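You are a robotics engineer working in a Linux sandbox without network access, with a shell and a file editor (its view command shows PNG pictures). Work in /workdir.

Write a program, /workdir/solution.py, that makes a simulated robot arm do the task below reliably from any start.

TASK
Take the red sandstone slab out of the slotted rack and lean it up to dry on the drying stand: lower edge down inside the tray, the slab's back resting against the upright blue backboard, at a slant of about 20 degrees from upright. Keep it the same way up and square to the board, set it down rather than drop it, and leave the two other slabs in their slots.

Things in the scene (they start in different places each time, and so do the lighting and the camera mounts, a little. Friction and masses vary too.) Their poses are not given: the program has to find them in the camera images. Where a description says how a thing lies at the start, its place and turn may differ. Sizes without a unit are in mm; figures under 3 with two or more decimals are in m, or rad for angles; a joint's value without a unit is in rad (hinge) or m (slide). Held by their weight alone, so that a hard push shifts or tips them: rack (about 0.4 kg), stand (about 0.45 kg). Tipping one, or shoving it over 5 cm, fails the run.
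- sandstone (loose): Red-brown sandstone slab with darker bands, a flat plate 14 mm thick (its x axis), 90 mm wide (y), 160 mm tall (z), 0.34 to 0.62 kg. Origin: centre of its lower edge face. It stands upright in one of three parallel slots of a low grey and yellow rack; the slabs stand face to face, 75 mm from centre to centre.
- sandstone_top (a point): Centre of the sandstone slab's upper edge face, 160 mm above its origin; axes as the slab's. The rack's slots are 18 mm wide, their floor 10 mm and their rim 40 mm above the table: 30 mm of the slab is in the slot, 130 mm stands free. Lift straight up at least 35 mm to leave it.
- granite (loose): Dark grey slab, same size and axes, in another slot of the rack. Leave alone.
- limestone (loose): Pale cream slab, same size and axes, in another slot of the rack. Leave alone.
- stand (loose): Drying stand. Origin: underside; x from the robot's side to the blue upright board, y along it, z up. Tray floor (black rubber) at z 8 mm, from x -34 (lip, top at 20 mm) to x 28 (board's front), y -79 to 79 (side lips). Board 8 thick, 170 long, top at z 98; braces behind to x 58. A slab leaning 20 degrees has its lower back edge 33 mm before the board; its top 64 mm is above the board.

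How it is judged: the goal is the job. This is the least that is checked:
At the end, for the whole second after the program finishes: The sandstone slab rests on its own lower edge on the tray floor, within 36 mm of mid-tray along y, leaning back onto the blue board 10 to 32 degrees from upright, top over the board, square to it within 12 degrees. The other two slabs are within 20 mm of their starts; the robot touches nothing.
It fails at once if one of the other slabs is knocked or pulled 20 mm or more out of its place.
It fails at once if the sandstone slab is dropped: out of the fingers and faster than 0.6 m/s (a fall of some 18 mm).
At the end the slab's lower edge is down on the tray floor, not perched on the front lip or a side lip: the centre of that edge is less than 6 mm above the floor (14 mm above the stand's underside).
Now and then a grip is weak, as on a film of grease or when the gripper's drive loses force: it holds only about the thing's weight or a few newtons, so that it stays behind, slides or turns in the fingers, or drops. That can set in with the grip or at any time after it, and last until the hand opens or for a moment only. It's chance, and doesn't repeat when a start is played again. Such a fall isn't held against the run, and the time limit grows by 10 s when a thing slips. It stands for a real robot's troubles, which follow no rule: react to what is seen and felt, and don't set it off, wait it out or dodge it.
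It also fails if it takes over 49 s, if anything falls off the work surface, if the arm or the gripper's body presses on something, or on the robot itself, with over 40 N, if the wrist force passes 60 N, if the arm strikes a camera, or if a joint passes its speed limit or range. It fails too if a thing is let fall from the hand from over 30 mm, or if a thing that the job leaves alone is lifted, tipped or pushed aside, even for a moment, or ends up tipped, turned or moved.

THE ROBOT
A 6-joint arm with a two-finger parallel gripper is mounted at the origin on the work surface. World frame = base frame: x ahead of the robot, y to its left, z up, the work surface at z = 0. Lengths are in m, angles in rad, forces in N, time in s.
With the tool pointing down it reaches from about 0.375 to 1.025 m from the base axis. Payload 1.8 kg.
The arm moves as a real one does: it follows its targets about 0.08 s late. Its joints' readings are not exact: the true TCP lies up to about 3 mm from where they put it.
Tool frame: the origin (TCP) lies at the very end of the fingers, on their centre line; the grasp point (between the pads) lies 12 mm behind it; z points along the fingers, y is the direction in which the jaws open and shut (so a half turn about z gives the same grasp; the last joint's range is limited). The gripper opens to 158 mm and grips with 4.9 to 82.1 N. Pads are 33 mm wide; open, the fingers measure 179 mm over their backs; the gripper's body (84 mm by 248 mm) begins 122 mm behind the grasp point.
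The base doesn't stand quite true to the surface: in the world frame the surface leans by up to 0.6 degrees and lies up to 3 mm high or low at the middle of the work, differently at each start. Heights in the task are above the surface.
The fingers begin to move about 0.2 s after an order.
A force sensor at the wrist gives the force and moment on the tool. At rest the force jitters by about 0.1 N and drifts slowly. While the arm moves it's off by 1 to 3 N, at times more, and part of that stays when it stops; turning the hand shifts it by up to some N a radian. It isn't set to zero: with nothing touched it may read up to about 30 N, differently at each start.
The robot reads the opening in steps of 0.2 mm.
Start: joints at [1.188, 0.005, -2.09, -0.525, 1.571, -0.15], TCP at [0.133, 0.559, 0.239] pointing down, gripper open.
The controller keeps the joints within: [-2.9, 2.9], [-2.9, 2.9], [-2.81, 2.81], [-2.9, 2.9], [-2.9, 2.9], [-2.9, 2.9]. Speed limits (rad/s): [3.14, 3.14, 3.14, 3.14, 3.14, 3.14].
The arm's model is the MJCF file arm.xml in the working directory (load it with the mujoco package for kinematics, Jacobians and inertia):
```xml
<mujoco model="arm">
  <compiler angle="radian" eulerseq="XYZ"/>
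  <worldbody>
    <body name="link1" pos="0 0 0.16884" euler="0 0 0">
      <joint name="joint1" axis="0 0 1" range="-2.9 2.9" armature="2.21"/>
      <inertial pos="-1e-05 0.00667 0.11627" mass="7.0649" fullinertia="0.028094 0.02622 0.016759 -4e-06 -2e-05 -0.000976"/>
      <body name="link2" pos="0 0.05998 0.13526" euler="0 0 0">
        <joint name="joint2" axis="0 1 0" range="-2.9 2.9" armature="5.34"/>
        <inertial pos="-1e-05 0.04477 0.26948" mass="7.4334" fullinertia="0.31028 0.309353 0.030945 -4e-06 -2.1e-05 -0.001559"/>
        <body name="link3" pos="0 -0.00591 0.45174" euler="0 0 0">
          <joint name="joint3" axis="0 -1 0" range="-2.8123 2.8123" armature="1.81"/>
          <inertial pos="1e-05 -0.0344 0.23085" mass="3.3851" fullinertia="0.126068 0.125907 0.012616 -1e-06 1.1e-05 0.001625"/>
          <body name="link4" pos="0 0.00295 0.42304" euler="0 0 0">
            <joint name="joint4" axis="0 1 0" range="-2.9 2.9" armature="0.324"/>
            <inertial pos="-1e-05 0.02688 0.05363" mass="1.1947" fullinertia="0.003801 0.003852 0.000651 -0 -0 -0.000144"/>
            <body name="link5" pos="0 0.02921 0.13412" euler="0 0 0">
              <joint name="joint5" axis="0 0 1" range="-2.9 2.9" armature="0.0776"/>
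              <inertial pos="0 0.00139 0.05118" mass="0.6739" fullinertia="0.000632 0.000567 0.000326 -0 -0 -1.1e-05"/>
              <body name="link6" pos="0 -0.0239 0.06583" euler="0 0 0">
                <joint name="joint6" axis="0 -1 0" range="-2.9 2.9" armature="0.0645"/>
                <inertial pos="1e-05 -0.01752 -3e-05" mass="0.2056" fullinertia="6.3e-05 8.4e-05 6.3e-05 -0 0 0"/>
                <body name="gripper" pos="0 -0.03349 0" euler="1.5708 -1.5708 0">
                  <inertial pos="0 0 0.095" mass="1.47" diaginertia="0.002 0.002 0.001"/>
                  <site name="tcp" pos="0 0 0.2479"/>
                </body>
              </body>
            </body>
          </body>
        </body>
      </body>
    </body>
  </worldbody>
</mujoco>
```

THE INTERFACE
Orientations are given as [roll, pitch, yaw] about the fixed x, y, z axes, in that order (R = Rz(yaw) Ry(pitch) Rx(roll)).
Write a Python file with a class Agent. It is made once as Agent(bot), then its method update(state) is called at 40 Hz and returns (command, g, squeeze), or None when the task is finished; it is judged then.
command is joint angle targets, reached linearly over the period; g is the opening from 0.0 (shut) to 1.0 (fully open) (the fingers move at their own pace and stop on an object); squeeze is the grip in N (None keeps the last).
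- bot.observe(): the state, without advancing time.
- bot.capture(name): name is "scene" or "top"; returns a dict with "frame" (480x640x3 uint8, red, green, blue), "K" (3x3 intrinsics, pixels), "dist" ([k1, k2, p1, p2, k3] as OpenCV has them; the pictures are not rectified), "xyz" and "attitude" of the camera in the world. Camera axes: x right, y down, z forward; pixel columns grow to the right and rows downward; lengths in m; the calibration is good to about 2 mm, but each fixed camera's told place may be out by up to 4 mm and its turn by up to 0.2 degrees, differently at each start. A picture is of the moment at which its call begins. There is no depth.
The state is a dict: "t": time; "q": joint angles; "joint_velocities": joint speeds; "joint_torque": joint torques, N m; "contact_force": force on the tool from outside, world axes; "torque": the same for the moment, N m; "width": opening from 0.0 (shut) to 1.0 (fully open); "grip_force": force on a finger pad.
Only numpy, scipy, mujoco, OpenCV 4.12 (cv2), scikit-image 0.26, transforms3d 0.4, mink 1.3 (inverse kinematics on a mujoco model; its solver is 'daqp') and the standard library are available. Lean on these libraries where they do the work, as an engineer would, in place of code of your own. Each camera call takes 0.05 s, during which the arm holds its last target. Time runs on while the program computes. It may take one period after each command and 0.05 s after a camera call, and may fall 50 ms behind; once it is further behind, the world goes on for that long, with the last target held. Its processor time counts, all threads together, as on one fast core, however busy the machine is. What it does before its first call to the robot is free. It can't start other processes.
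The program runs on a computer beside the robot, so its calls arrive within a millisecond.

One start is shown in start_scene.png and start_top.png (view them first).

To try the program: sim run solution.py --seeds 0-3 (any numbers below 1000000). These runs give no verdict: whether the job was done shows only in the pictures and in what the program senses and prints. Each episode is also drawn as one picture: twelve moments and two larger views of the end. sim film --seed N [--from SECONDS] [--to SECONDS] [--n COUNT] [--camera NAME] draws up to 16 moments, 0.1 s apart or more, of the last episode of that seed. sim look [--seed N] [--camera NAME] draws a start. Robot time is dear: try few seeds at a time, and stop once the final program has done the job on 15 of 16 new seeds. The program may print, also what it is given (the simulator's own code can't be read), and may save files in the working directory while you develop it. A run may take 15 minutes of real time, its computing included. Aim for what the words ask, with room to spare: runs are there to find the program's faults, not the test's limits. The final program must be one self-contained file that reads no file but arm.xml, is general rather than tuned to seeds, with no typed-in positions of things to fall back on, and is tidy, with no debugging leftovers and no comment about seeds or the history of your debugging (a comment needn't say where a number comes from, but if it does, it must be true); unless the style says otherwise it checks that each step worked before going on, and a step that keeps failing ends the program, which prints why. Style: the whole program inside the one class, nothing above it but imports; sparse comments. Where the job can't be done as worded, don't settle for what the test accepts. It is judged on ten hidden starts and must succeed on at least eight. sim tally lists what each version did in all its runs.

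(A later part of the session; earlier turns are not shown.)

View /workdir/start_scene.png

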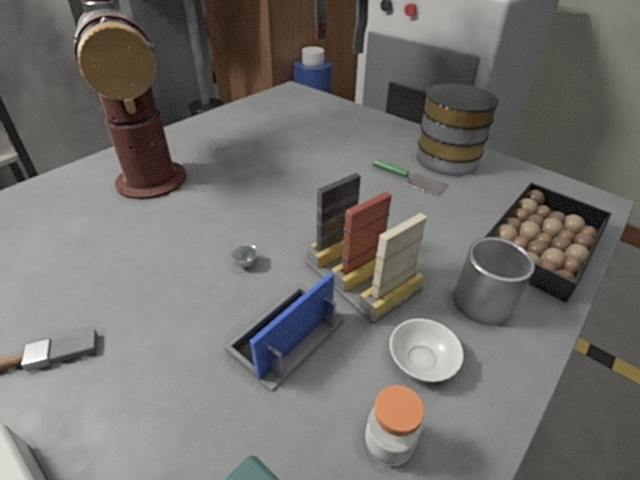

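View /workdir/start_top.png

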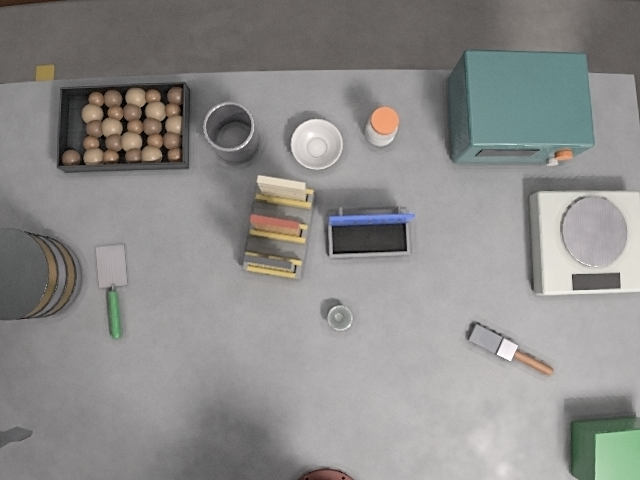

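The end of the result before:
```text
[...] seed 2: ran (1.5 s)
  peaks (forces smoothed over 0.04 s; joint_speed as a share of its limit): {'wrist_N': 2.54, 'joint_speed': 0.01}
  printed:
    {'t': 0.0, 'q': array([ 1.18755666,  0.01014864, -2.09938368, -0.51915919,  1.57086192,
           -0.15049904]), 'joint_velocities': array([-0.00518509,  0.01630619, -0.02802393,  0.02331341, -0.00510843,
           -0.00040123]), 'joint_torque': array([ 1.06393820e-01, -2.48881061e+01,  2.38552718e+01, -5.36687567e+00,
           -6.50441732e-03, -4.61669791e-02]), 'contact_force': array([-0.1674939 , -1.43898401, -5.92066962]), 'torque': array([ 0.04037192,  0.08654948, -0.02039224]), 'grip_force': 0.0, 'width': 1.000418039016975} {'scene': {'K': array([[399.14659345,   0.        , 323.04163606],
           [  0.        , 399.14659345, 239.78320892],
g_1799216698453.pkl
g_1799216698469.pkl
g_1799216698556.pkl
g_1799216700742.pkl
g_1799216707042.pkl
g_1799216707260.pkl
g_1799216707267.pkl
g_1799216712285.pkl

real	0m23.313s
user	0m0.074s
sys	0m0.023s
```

```bash
cd /workdir; sleep 15; ls data pics; sim tally; python -c "
import pickle,glob,cv2,numpy as np
fs=sorted(glob.glob('data/g_*'))
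T=[cv2.resize(pickle.load(open(f,'rb'))['top'][0]['frame'][110:350,120:520,::-1],None,fx=1.5,fy=1.5,interpolation=cv2.INTER_CUBIC) for f in fs]
while len(T)%3:T.append(T[0]*0)
cv2.imwrite('pics/m.png',np.vstack([np.hstack(T[i:i+3]) for i in range(0,len(T),3)]))"
```

View /workdir/pics/m.png

```text
data:
g_1799216698453.pkl
g_1799216698469.pkl
g_1799216698556.pkl
g_1799216700742.pkl
g_1799216707042.pkl
g_1799216707260.pkl
g_1799216707267.pkl
g_1799216712285.pkl
g_1799216717118.pkl
g_1799216717207.pkl
g_1799216717208.pkl

pics:
look_1.png
look_2.png
look_3.png
look_4.png
look_5.png
look_6.png
m.png
version 1, dev/grab.py: 11 runs, on seeds 0-10; peak wrist force 3 N, highest fall 0 mm, largest shift of a thing to be left alone 0 mm
The program as it stands hasn't run.
```

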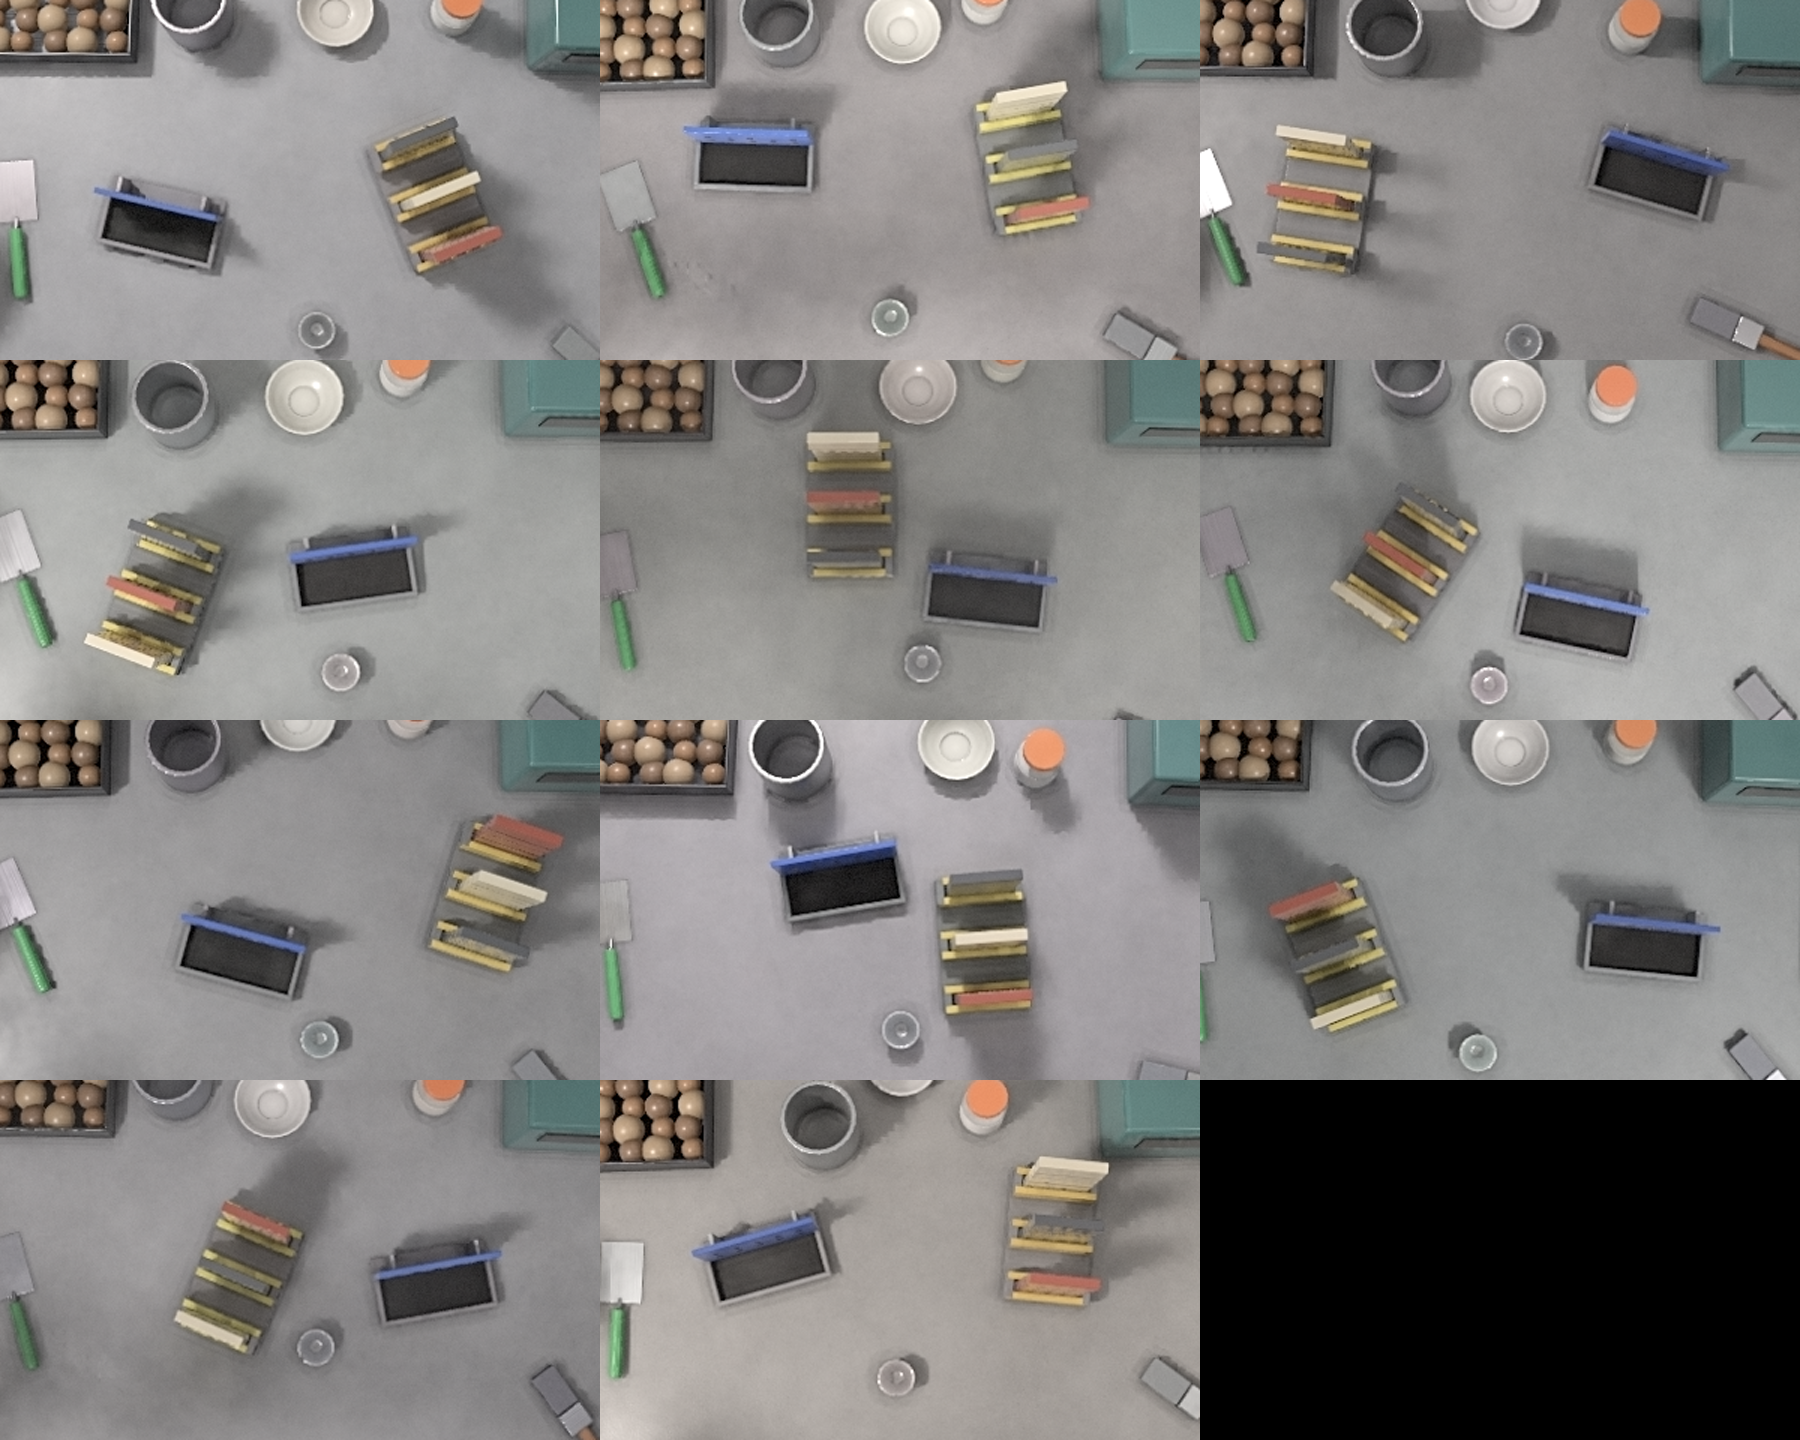

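```bash
cd /workdir; cat > dev/col.py <<'E'
import pickle,glob,cv2,numpy as np
fs=sorted(glob.glob('data/g_*'))
out=[]
for f in fs[:9]:
    d=pickle.load(open(f,'rb'))
    row=[]
    for n in('top','scene'):
        im=d[n][0]['frame']
        hsv=cv2.cvtColor(cv2.GaussianBlur(im,(0,0),0.7),cv2.COLOR_RGB2HSV).astype(int)
        h,s,v=hsv.transpose(2,0,1)
        red=((h<=9)|(h>=174))&(s>85)&(v>35)
        blue=(h>=103)&(h<=125)&(s>100)&(v>35)
        o=im.copy()//2+30;o[red]=(255,0,0);o[blue]=(0,255,255)
        row.append(o[::1,::1,::-1])
    out.append(cv2.resize(np.hstack(row),None,fx=.75,fy=.75,interpolation=cv2.INTER_AREA))
cv2.imwrite('pics/m.png',np.vstack([np.hstack(out[i:i+2]) for i in range(0,8,2)]))
d=pickle.load(open(fs[1],'rb'))
a=cv2.resize(d['top'][0]['frame'][150:290,160:470,::-1],None,fx=5,fy=5,interpolation=cv2.INTER_NEAREST)
b=cv2.resize(d['scene'][0]['frame'][190:450,170:480,::-1],None,fx=5,fy=5,interpolation=cv2.INTER_NEAREST)
cv2.imwrite('pics/z.png',np.vstack([a,b]))
E
python dev/col.py
```

View /workdir/pics/m.png

View /workdir/pics/z.png

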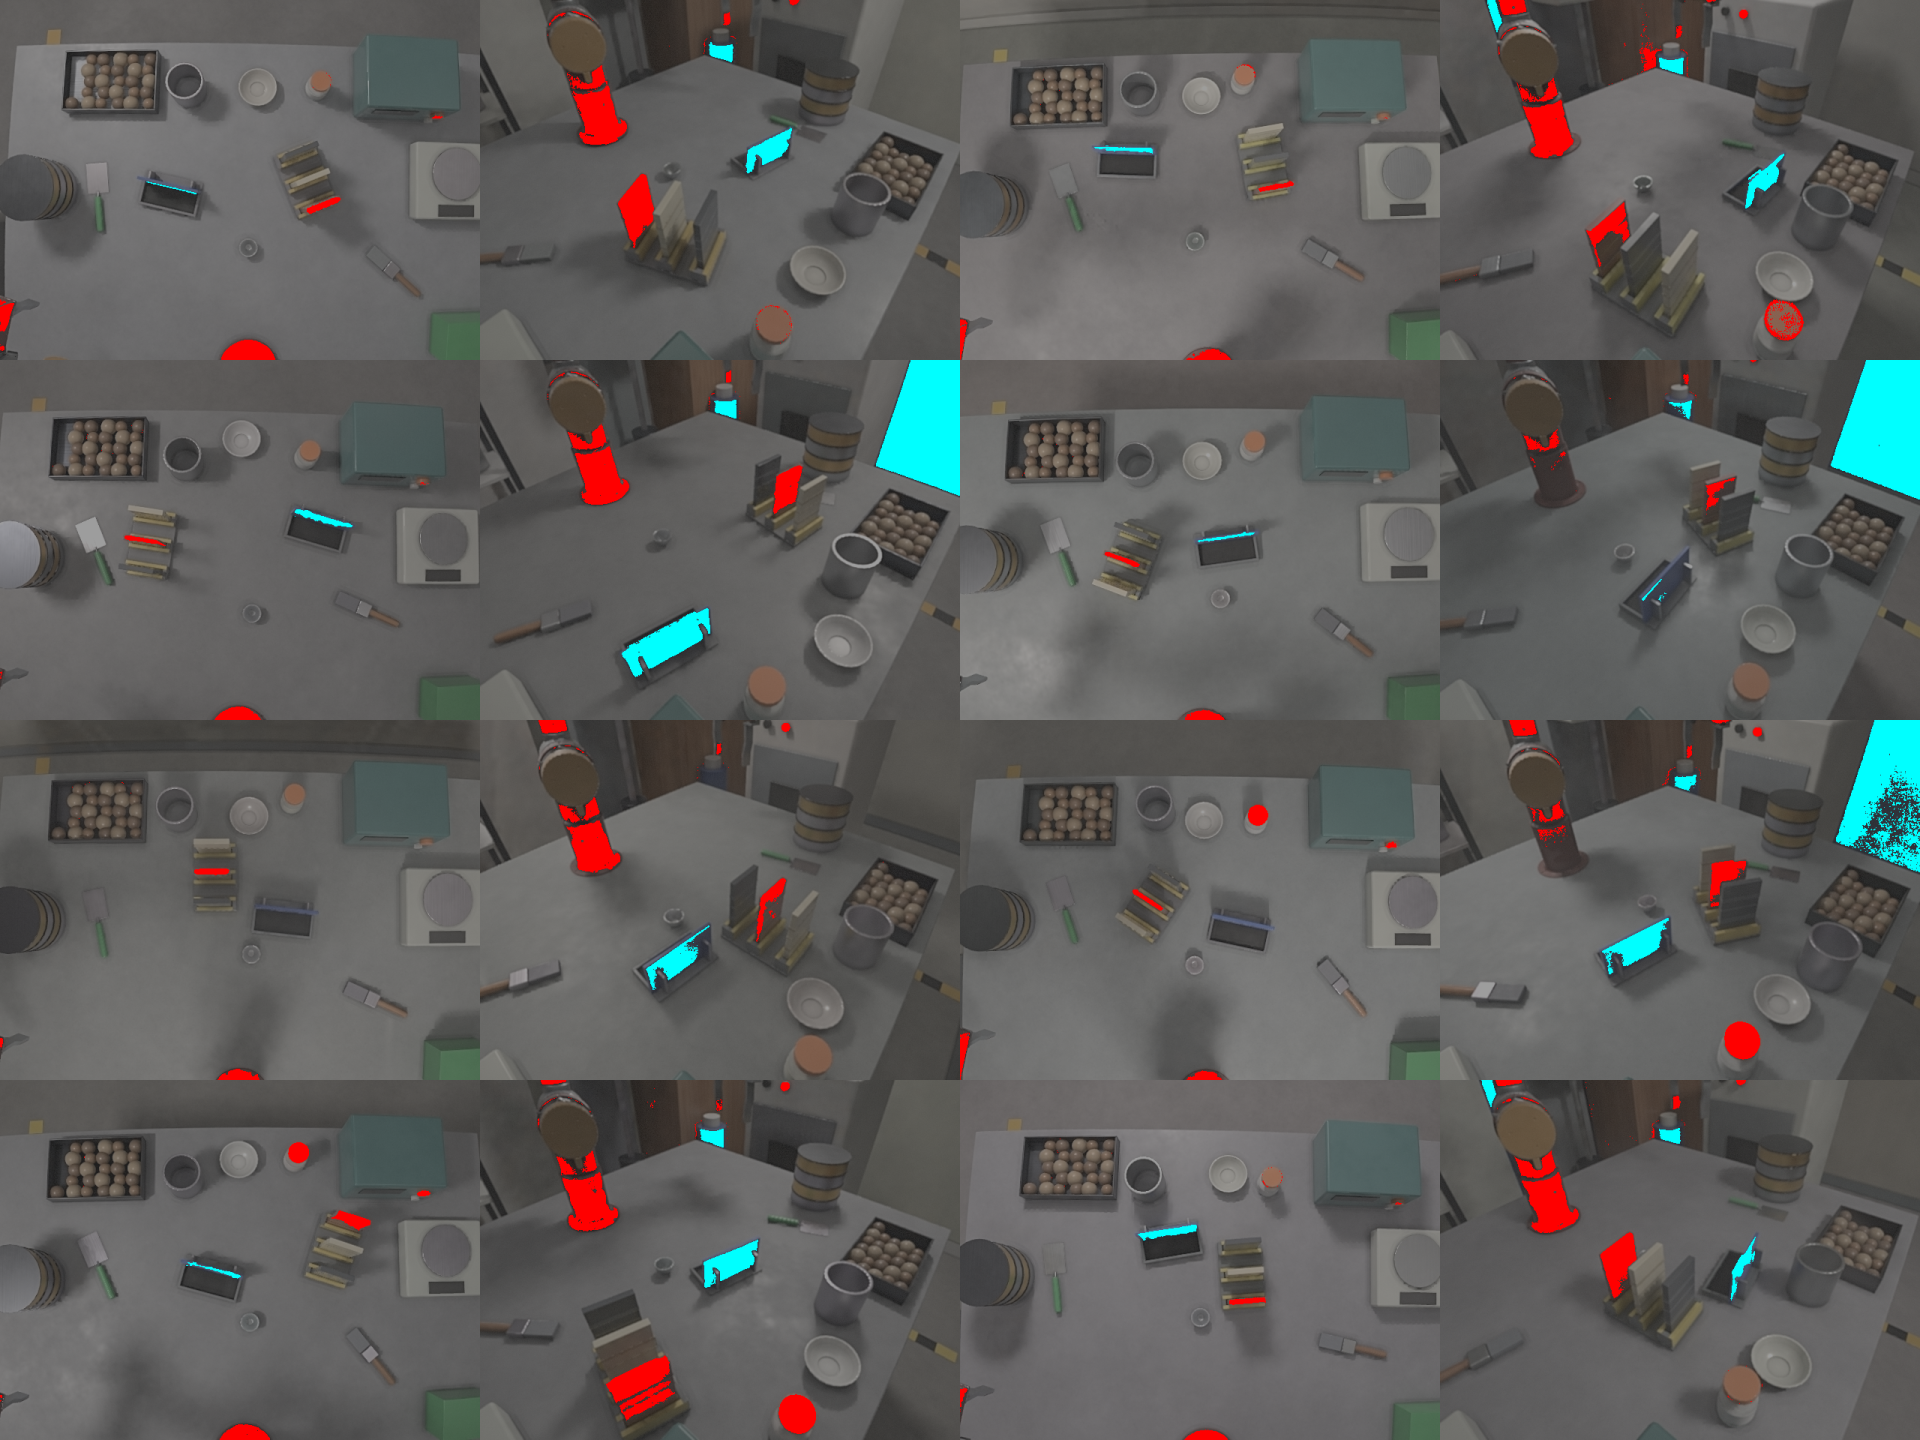

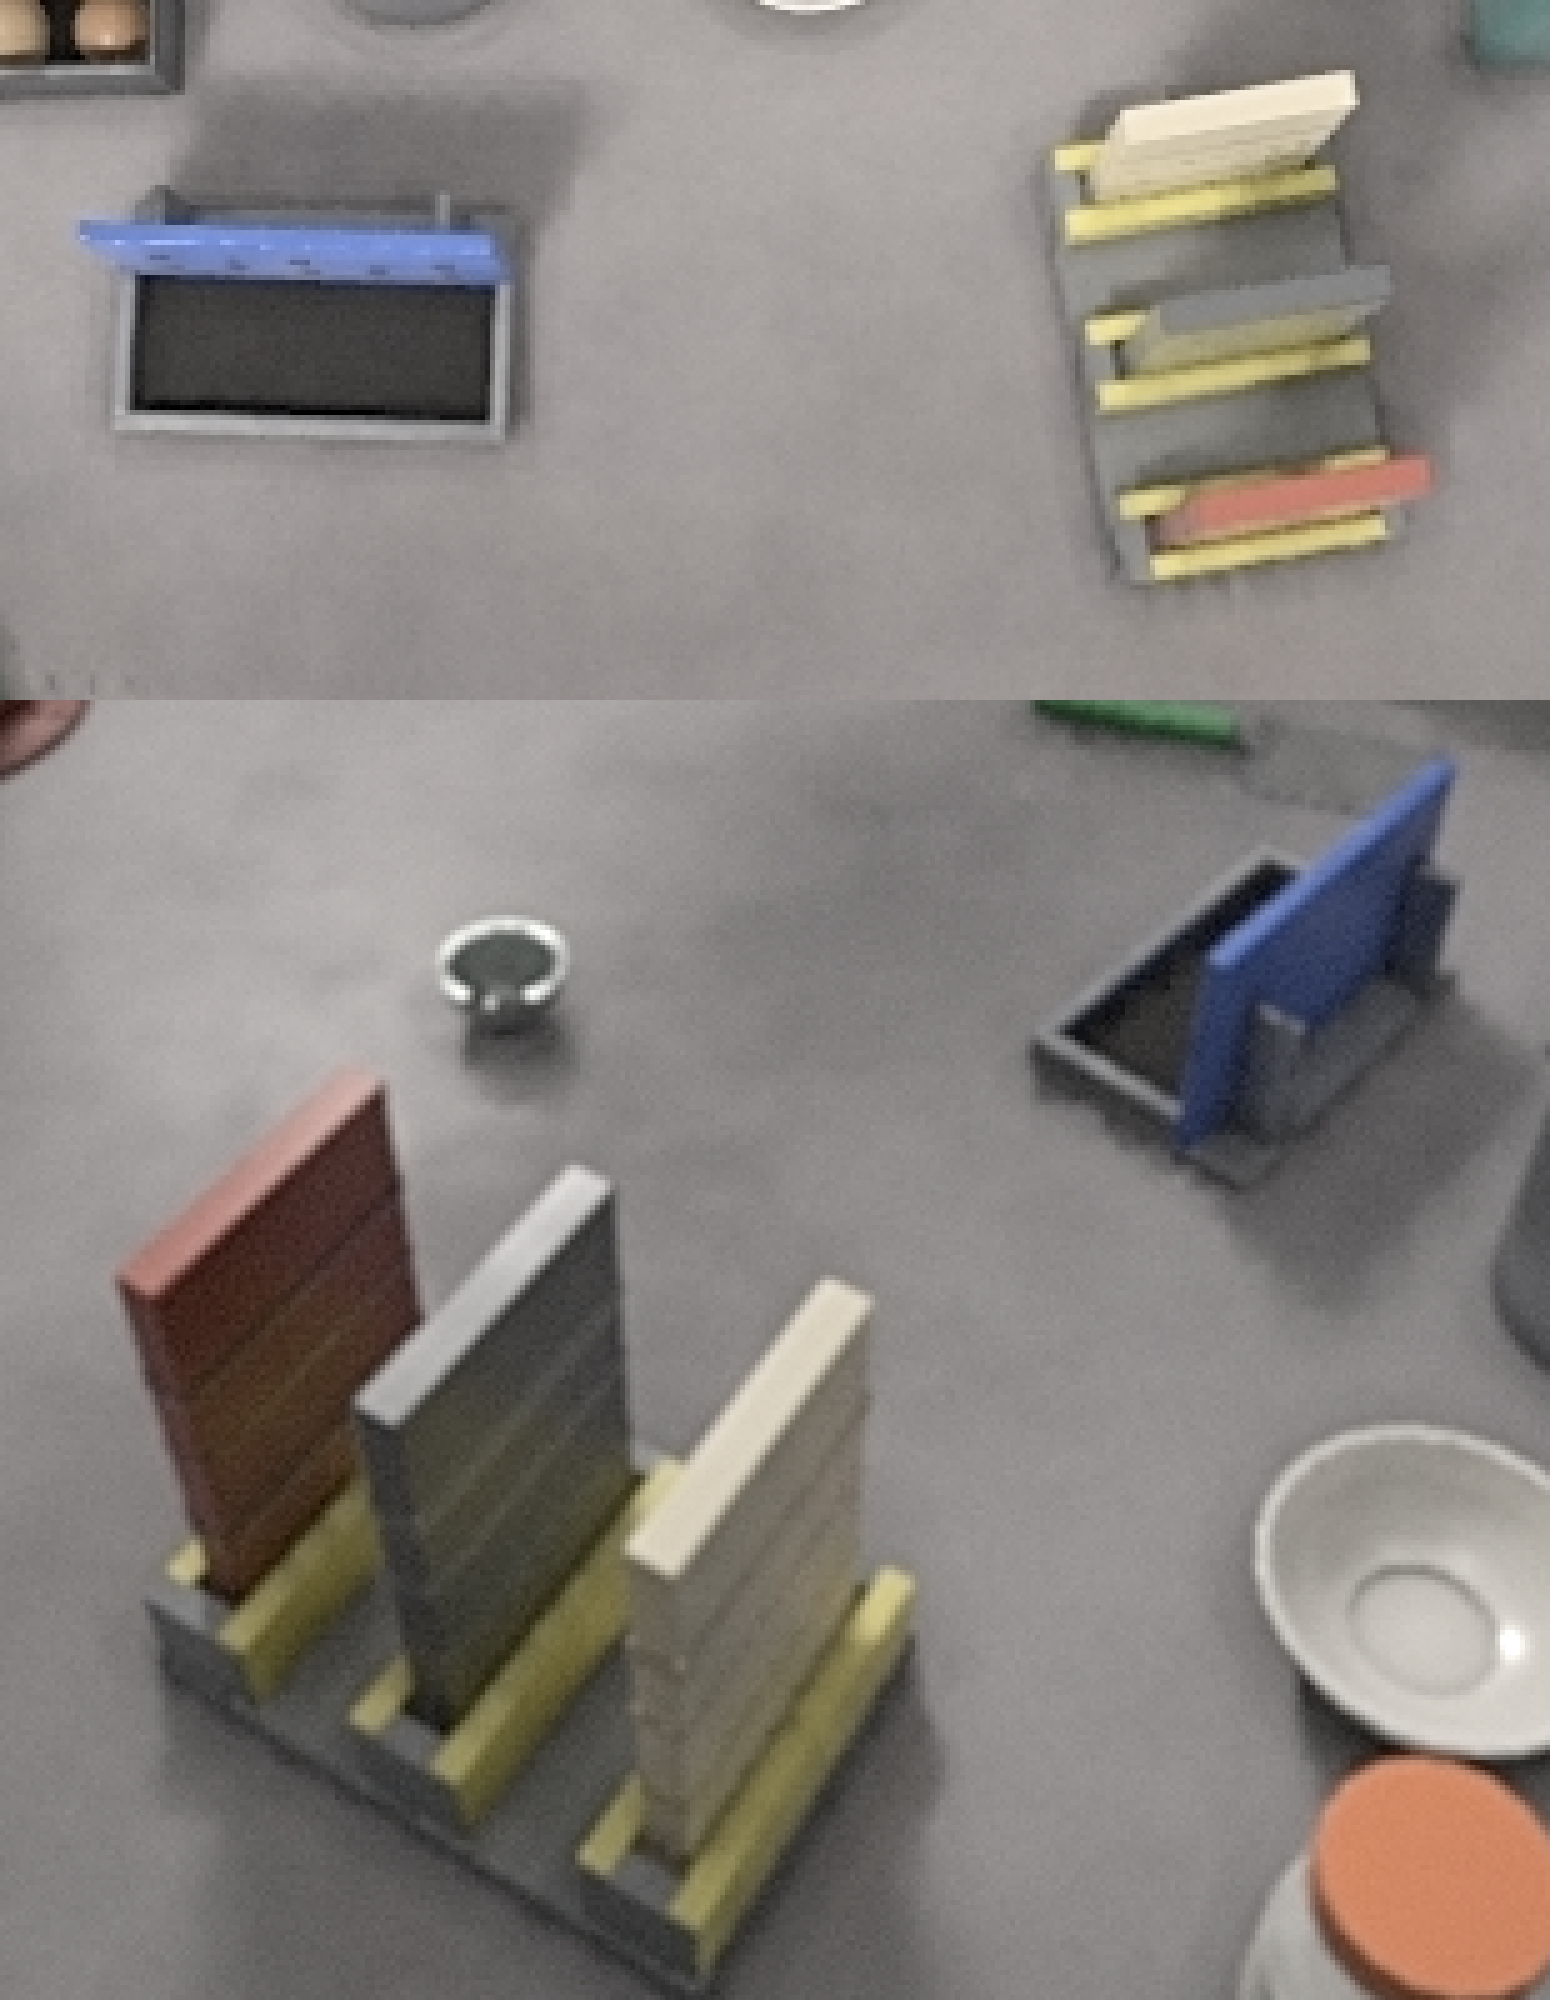

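```bash
cd /workdir; cat > dev/vis.py <<'E'
import itertools
import cv2
import numpy as np
from scipy.ndimage import map_coordinates
from scipy.optimize import least_squares
from scipy.spatial.transform import Rotation as Rot


class V:
    SLAB = np.array([[-.007, -.045, 0], [.007, .045, .160]])
    BOARD = np.array([[.028, -.085, .008], [.036, .085, .098]])

    @staticmethod
    def pose(p, rotvec=(0, 0, 0)):
        T = np.eye(4)
        T[:3, :3], T[:3, 3] = Rot.from_rotvec(rotvec).as_matrix(), p
        return T

    @staticmethod
    def apply(T, pts):
        return pts @ T[:3, :3].T + T[:3, 3]

    def view(self, shot):
        rgb = shot['frame'].astype(np.float32)
        grey = np.median(rgb[160:400:4, 120:520:4].reshape(-1, 3), axis=0)
        rgb = cv2.GaussianBlur(rgb * (128 / grey).astype(np.float32), (0, 0), .6)
        r, g, b = cv2.split(rgb)
        T = self.pose(shot['xyz'], Rot.from_euler('xyz', shot['attitude']).as_rotvec())
        return dict(T=T, inv=np.linalg.inv(T), K=shot['K'], dist=shot['dist'], rgb=rgb,
                    red=(r - g - .4 * np.maximum(g - b, 0)) / (r + g + 20),
                    blue=(b - np.maximum(r, g)) / (b + g + 20),
                    yellow=(g - b - np.abs(r - g)) / (g + b + 20))

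    def project(self, view, pts):
        cam = self.apply(view['inv'], pts)
        xy = cam[:, :2] / cam[:, 2:]
        r2 = (xy ** 2).sum(1, keepdims=True)
        k1, k2, _, _, k3 = view['dist']
        return xy * (1 + r2 * (k1 + r2 * (k2 + r2 * k3))) * np.diag(view['K'])[:2] + view['K'][:2, 2]

    def unproject(self, view, px, z):
        xy = cv2.undistortPoints(np.float64(px).reshape(-1, 1, 2), view['K'], view['dist'])[:, 0]
        rays = np.c_[xy, np.ones(len(xy))] @ view['T'][:3, :3].T
        eye = view['T'][:3, 3]
        return eye + rays * (z - eye[2]) / rays[:, 2:]

    @staticmethod
    def sample(image, px):
        px = px.astype(np.float32)
        return cv2.remap(image, px[..., 0], px[..., 1], cv2.INTER_LINEAR, borderMode=cv2.BORDER_REPLICATE)

    def blobs(self, top, colour, level, z):
        count, labels, stats, _ = cv2.connectedComponentsWithStats(np.uint8(top[colour] > level))
        for i in range(1, count):
            if 60 < stats[i, cv2.CC_STAT_AREA] < 6000:
                pts = self.unproject(top, np.argwhere(labels == i)[:, ::-1], z)
                centre, size, angle = cv2.minAreaRect(np.float32(pts[:, :2]))
                yaw = np.radians(angle) + (np.pi / 2 if size[0] > size[1] else 0)
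                if .3 < np.hypot(*centre) < 1:
                    yield np.array(centre), sorted(size), (yaw + np.pi / 2) % np.pi - np.pi / 2

    def hidden(self, view, pts, solids):
        out = np.zeros(len(pts), bool)
        for T, box in solids:
            inv = np.linalg.inv(T)
            start = self.apply(inv, pts)
            ray = self.apply(inv, view['T'][:3, 3]) - start + 1e-12
            t = (box[:, None] - start) / ray
            out |= np.maximum(t.min(0).max(1), 0) < t.max(0).min(1)
        return out

    def outline(self, view, T, box, solids):
        eye = self.apply(np.linalg.inv(T), view['T'][:3, 3])
        facing = np.array([eye < box[0], eye > box[1]])
        pts, along = [], []
        for axis, i, j in itertools.product(range(3), (0, 1), (0, 1)):
            a, b = (axis + 1) % 3, (axis + 2) % 3
            if facing[i, a] != facing[j, b]:
                n = max(3, int((box[1, axis] - box[0, axis]) / .006))
                edge = np.empty((n, 3))
                edge[:, axis] = np.linspace(*box[:, axis], n + 2)[1:-1]
                edge[:, a], edge[:, b] = box[i, a], box[j, b]
                pts.append(edge)
                along.append(np.tile(np.eye(3)[axis] * .001, (n, 1)))
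        pts, along = np.vstack(pts), np.vstack(along)
        world = self.apply(T, pts)
        px = self.project(view, world)
        tangent = self.project(view, self.apply(T, pts + along)) - px
        length = np.linalg.norm(tangent, axis=1)
        normal = tangent[:, ::-1] * [1, -1] / length[:, None]
        normal *= np.sign(((px - px.mean(0)) * normal).sum(1))[:, None]
        keep = (length > .15) & ~self.hidden(view, world, solids) & (px > 3).all(1) & (px < [636, 476]).all(1)
        return pts[keep], px[keep], normal[keep]

    def match(self, view, colour, px, normal, reach):
        steps = np.arange(-reach - 2, reach + 2.1, .5)
        line = px[:, None] + normal[:, None] * steps[:, None]
        tint, rgb = self.sample(view[colour], line), self.sample(view['rgb'], line)
        fall = np.minimum(tint[:, :-8], .2) - np.maximum(tint[:, 8:], .02)
        sharp = np.linalg.norm(rgb[:, 5:-3] - rgb[:, 3:-5], axis=2)
        score = np.clip(fall - .03, 0, None) ** 2 * sharp * np.exp(-.5 * (steps[4:-4] / reach) ** 2)
        weight = np.clip(score - .6 * score.max(1, keepdims=True), 0, None)
        weight *= np.abs(np.arange(score.shape[1]) - score.argmax(1)[:, None]) <= 2
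        found = score.max(1) > .005
        return (weight @ steps[4:-4]) / (weight.sum(1) + 1e-12), found

    def fit(self, views, colour, box, place, spread, solids=(), reaches=(10, 6, 4, 2.5, 2.5)):
        """Fit the outline of a box at place(x) to colour edges; spread is the prior on x."""
        x = np.zeros(len(spread))
        for reach in reaches:
            pairs, support = [], []
            for view in views:
                pts, px, normal = self.outline(view, place(x), box, solids)
                if len(pts) < 5:
                    support.append(0.)
                    continue
                shift, found = self.match(view, colour, px, normal, reach)
                support.append(np.mean(found & (np.abs(shift) < 2)))
                pairs.append((view, pts[found], (px + normal * shift[:, None])[found], normal[found]))

            def residual(x):
                T = place(x)
                return np.concatenate([x / spread] + [((self.project(view, self.apply(T, pts)) - px) * normal).sum(1)
                                                      for view, pts, px, normal in pairs])
            x = least_squares(residual, x, x_scale=spread, loss='soft_l1', f_scale=reach / 3, max_nfev=5).x
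        return place(x), support
E
cat > dev/tv.py <<'E'
import pickle,glob,time,sys
sys.path.insert(0,'dev')
from vis import *
np.set_printoptions(precision=4,suppress=True,linewidth=200)
s=V();out=[]
for f in sorted(glob.glob('data/g_*')):
    d=pickle.load(open(f,'rb'));t0=time.process_time()
    vs=[s.view(d[n][0]) for n in('top','scene')]
    res=[];print(f)
    for col,box,z,z0,lev,ln in(('red',np.array([[-.007,-.045,.035],[.007,.045,.16]]),.16,.01,.09,.09),('blue',s.BOARD,.08,0,.09,.17)):
        for c,size,yaw in s.blobs(vs[0],col,lev,z):
            if not .8*ln<size[1]<1.7*ln: continue
            T0=s.pose([*c,z0],[0,0,yaw])@s.pose([-box[:,0].mean(),0,0])
            pl=lambda x:T0@s.pose(x[:3],[0,0,x[3]])
            T,sup=s.fit(vs,col,box,pl,np.array([.03,.03,.001,.2]))
            r=[]
            for v in vs:
                T1,su=s.fit([v],col,box,lambda x:T@s.pose([*x[:2],0],[0,0,x[2]]),np.array([.03,.03,.2]),reaches=(4,2.5,2.5))
                D=np.linalg.inv(T)@T1;r.append(np.round([D[0,3]*1e3,D[1,3]*1e3,np.degrees(D[1,0]),su[0]],1))
            print(' ',col,np.round(size,3),T[:3,3],round(np.degrees(np.arctan2(T[1,0],T[0,0])),1),np.round(sup,2),*r)
            if sup[0]>.4:res.append((T,box))
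    print(time.process_time()-t0)
    row=[]
    for T,box in res[:2]:
      for v in vs:
        _,px,_=s.outline(v,T,box,());c=px.mean(0).astype(int);h=40 if v is vs[1] and 0 else 60
        im=cv2.resize(cv2.getRectSubPix(np.uint8(np.clip(v['rgb'],0,255))[...,::-1].copy(),(2*h+1,2*h+1),tuple(map(float,c))),None,fx=2,fy=2)
        for p in px: cv2.circle(im,tuple(np.round((p-c+h+.5)*2-.5).astype(int)),0,(0,255,0),-1)
        row.append(im)
    while len(row)<4:row.append(row[0]*0)
    out.append(np.hstack(row))
out.append(out[0]*0)
cv2.imwrite('pics/m.png',np.vstack([np.hstack(out[i:i+2]) for i in range(0,len(out)-1,2)]))
E
OMP_NUM_THREADS=1 python dev/tv.py
```

View /workdir/pics/m.png

```text
data/g_1799216698453.pkl
  red [0.02  0.099] [ 0.4727 -0.1784  0.0021] 25.4 [0.61 0.84] [-2.1 -2.2 -5.   0.7] [ 1.2 -1.2  0.8  0.9]
  red [0.043 0.151] [0.0788 0.6584 0.0102] 85.7 [0.   0.74] [ 0. -0. -0.  0.] [0.1 0.2 0.1 0.8]
  blue [0.02 0.17] [ 0.4853  0.239  -0.0069] -11.2 [0.79 0.95] [-0.7  2.2 -0.8  0.8] [ 0.2 -0.4  0.3  1. ]
0.5112212299999999
data/g_1799216698469.pkl
  red [0.015 0.095] [ 0.5326 -0.1833  0.0065] 12.0 [0.83 0.7 ] [ 0.5  6.4 -2.5  0.9] [-0.  -0.1  0.6  0.7]
  red [0.02  0.111] [0.1237 0.7178 0.01  ] 72.4 [0.42 0.  ] [0.4 1.4 3.6 1. ] [0. 0. 0. 0.]
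  blue [0.028 0.177] [ 0.615   0.2249 -0.0063] -3.2 [1.   0.84] [0.1 2.5 0.1 1. ] [ 0.2 -1.7  0.1  0.8]
0.454132204
data/g_1799216698556.pkl
  red [0.014 0.109] [0.5491 0.2497 0.0154] -6.2 [0.83 1.  ] [ 1.2  3.7 -2.5  0.9] [ 0.1 -1.1  0.8  1. ]
  blue [0.031 0.177] [ 0.5919 -0.2152  0.0059] -14.9 [0.97 0.77] [ 0.5  0.5 -0.5  1. ] [-0.8 -0.3  0.6  0.9]
0.3165128789999998
data/g_1799216700742.pkl
  red [0.019 0.095] [0.5035 0.196  0.0101] -20.0 [0.83 0.49] [ 0.6  4.4 -0.7  0.9] [-2.1 -0.4  3.5  0.5]
  red [0.012 0.075] [ 0.2898 -0.3896  0.01  ] -34.7 [0.47 0.  ] [-0.   0.   0.   0.5] [0. 0. 0. 0.]
  blue [0.021 0.172] [ 0.5348 -0.077   0.016 ] 8.0 [0.89 0.79] [ 0.5  7.4 -0.2  1. ] [-0.6 -1.2  0.5  0.8]
0.40636779199999973
data/g_1799216707042.pkl
  red [0.017 0.089] [0.6303 0.077  0.0091] 2.9 [0.53 0.97] [-1.  -1.7 -1.7  0.5] [0.2 0.  0.1 1. ]
  blue [0.017 0.169] [ 0.5063 -0.1142  0.0019] -5.6 [0.94 0.89] [ 0.2 -4.  -0.2  1. ] [-0.4  0.7  0.4  0.9]
0.3034275769999999
data/g_1799216707260.pkl
  red [0.017 0.094] [0.5568 0.1592 0.0139] -30.5 [0.92 0.62] [-0.1 -3.1 -1.9  0.9] [-2.2  0.3  7.3  0.6]
  red [0.03  0.136] [0.0578 0.6909 0.0101] 87.1 [0.   0.79] [0. 0. 0. 0.] [ 0.1  0.1 -0.   0.8]
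  blue [0.02  0.171] [ 0.4731 -0.0848  0.0025] -10.6 [1.   0.92] [ 0.5 -0.6 -1.   1. ] [-0.6 -0.1  1.   0.9]
0.4389973659999997
data/g_1799216707267.pkl
  red [0.04  0.112] [ 0.6456 -0.2852  0.0015] -18.3 [0.94 0.89] [-0.4  1.1 -0.1  1. ] [ 0.2 -0.1  0.3  0.9]
  blue [0.019 0.172] [ 0.4926  0.0912 -0.0064] -14.9 [1.   0.89] [ 0.3  0.9 -0.7  1. ] [-0.5 -0.5  0.9  0.9]
0.30709700699999987
data/g_1799216712285.pkl
  red [0.017 0.093] [ 0.4481 -0.0922  0.0093] 8.3 [1.   0.82] [-0.8 -1.7 -2.9  1. ] [ 0.5 -0.3  1.1  0.8]
  red [0.02  0.091] [0.1664 0.645  0.01  ] -132.3 [0.06 0.  ] [-3.8 -0.4 -2.9  0.1] [ 0. -0. -0.  0.]
  blue [0.029 0.169] [0.6    0.1158 0.0007] 10.7 [1.   0.95] [-0.1 -1.4  0.4  1. ] [ 0.   1.3 -0.2  0.9]
0.38767110100000046
data/g_1799216717118.pkl
  red [0.027 0.092] [0.5653 0.246  0.0051] 26.5 [0.78 0.91] [ 0.4  1.7 -5.8  0.9] [-0.7 -4.8  1.5  0.9]
  blue [0.023 0.176] [ 0.5169 -0.2078 -0.0064] -4.4 [0.95 0.95] [-0.  -4.6 -0.4  1. ] [-0.1  0.1  0.3  0.9]
0.2876601169999997
data/g_1799216717207.pkl
  red [0.016 0.091] [0.6015 0.0601 0.0116] -18.4 [0.92 0.84] [ 0.8 -1.4 -4.8  0.7] [-0.5  0.7  1.1  0.8]
  blue [0.018 0.171] [ 0.5209 -0.1911 -0.0015] 11.5 [0.92 0.6 ] [-0.2 -4.4  0.1  1. ] [-1.1  1.2  0.8  0.8]
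0.30553876599999974
data/g_1799216717208.pkl
  red [0.019 0.097] [ 0.5431 -0.1973  0.0149] -3.4 [0.5  0.51] [ 2.3  3.8 -1.1  0.6] [-2.1 -0.   8.1  0.6]
  red [0.033 0.114] [0.1489 0.6701 0.01  ] 80.7 [0.13 0.03] [ 0.1 -0.2  0.   0.1] [0.7 0.  0.1 0. ]
  blue [0.028 0.172] [0.5901 0.1867 0.019 ] 14.3 [0.87 0.64] [ 0.6 11.5  0.1  1. ] [-0.4 -4.3  0.5  0.7]
0.4179814569999998
```

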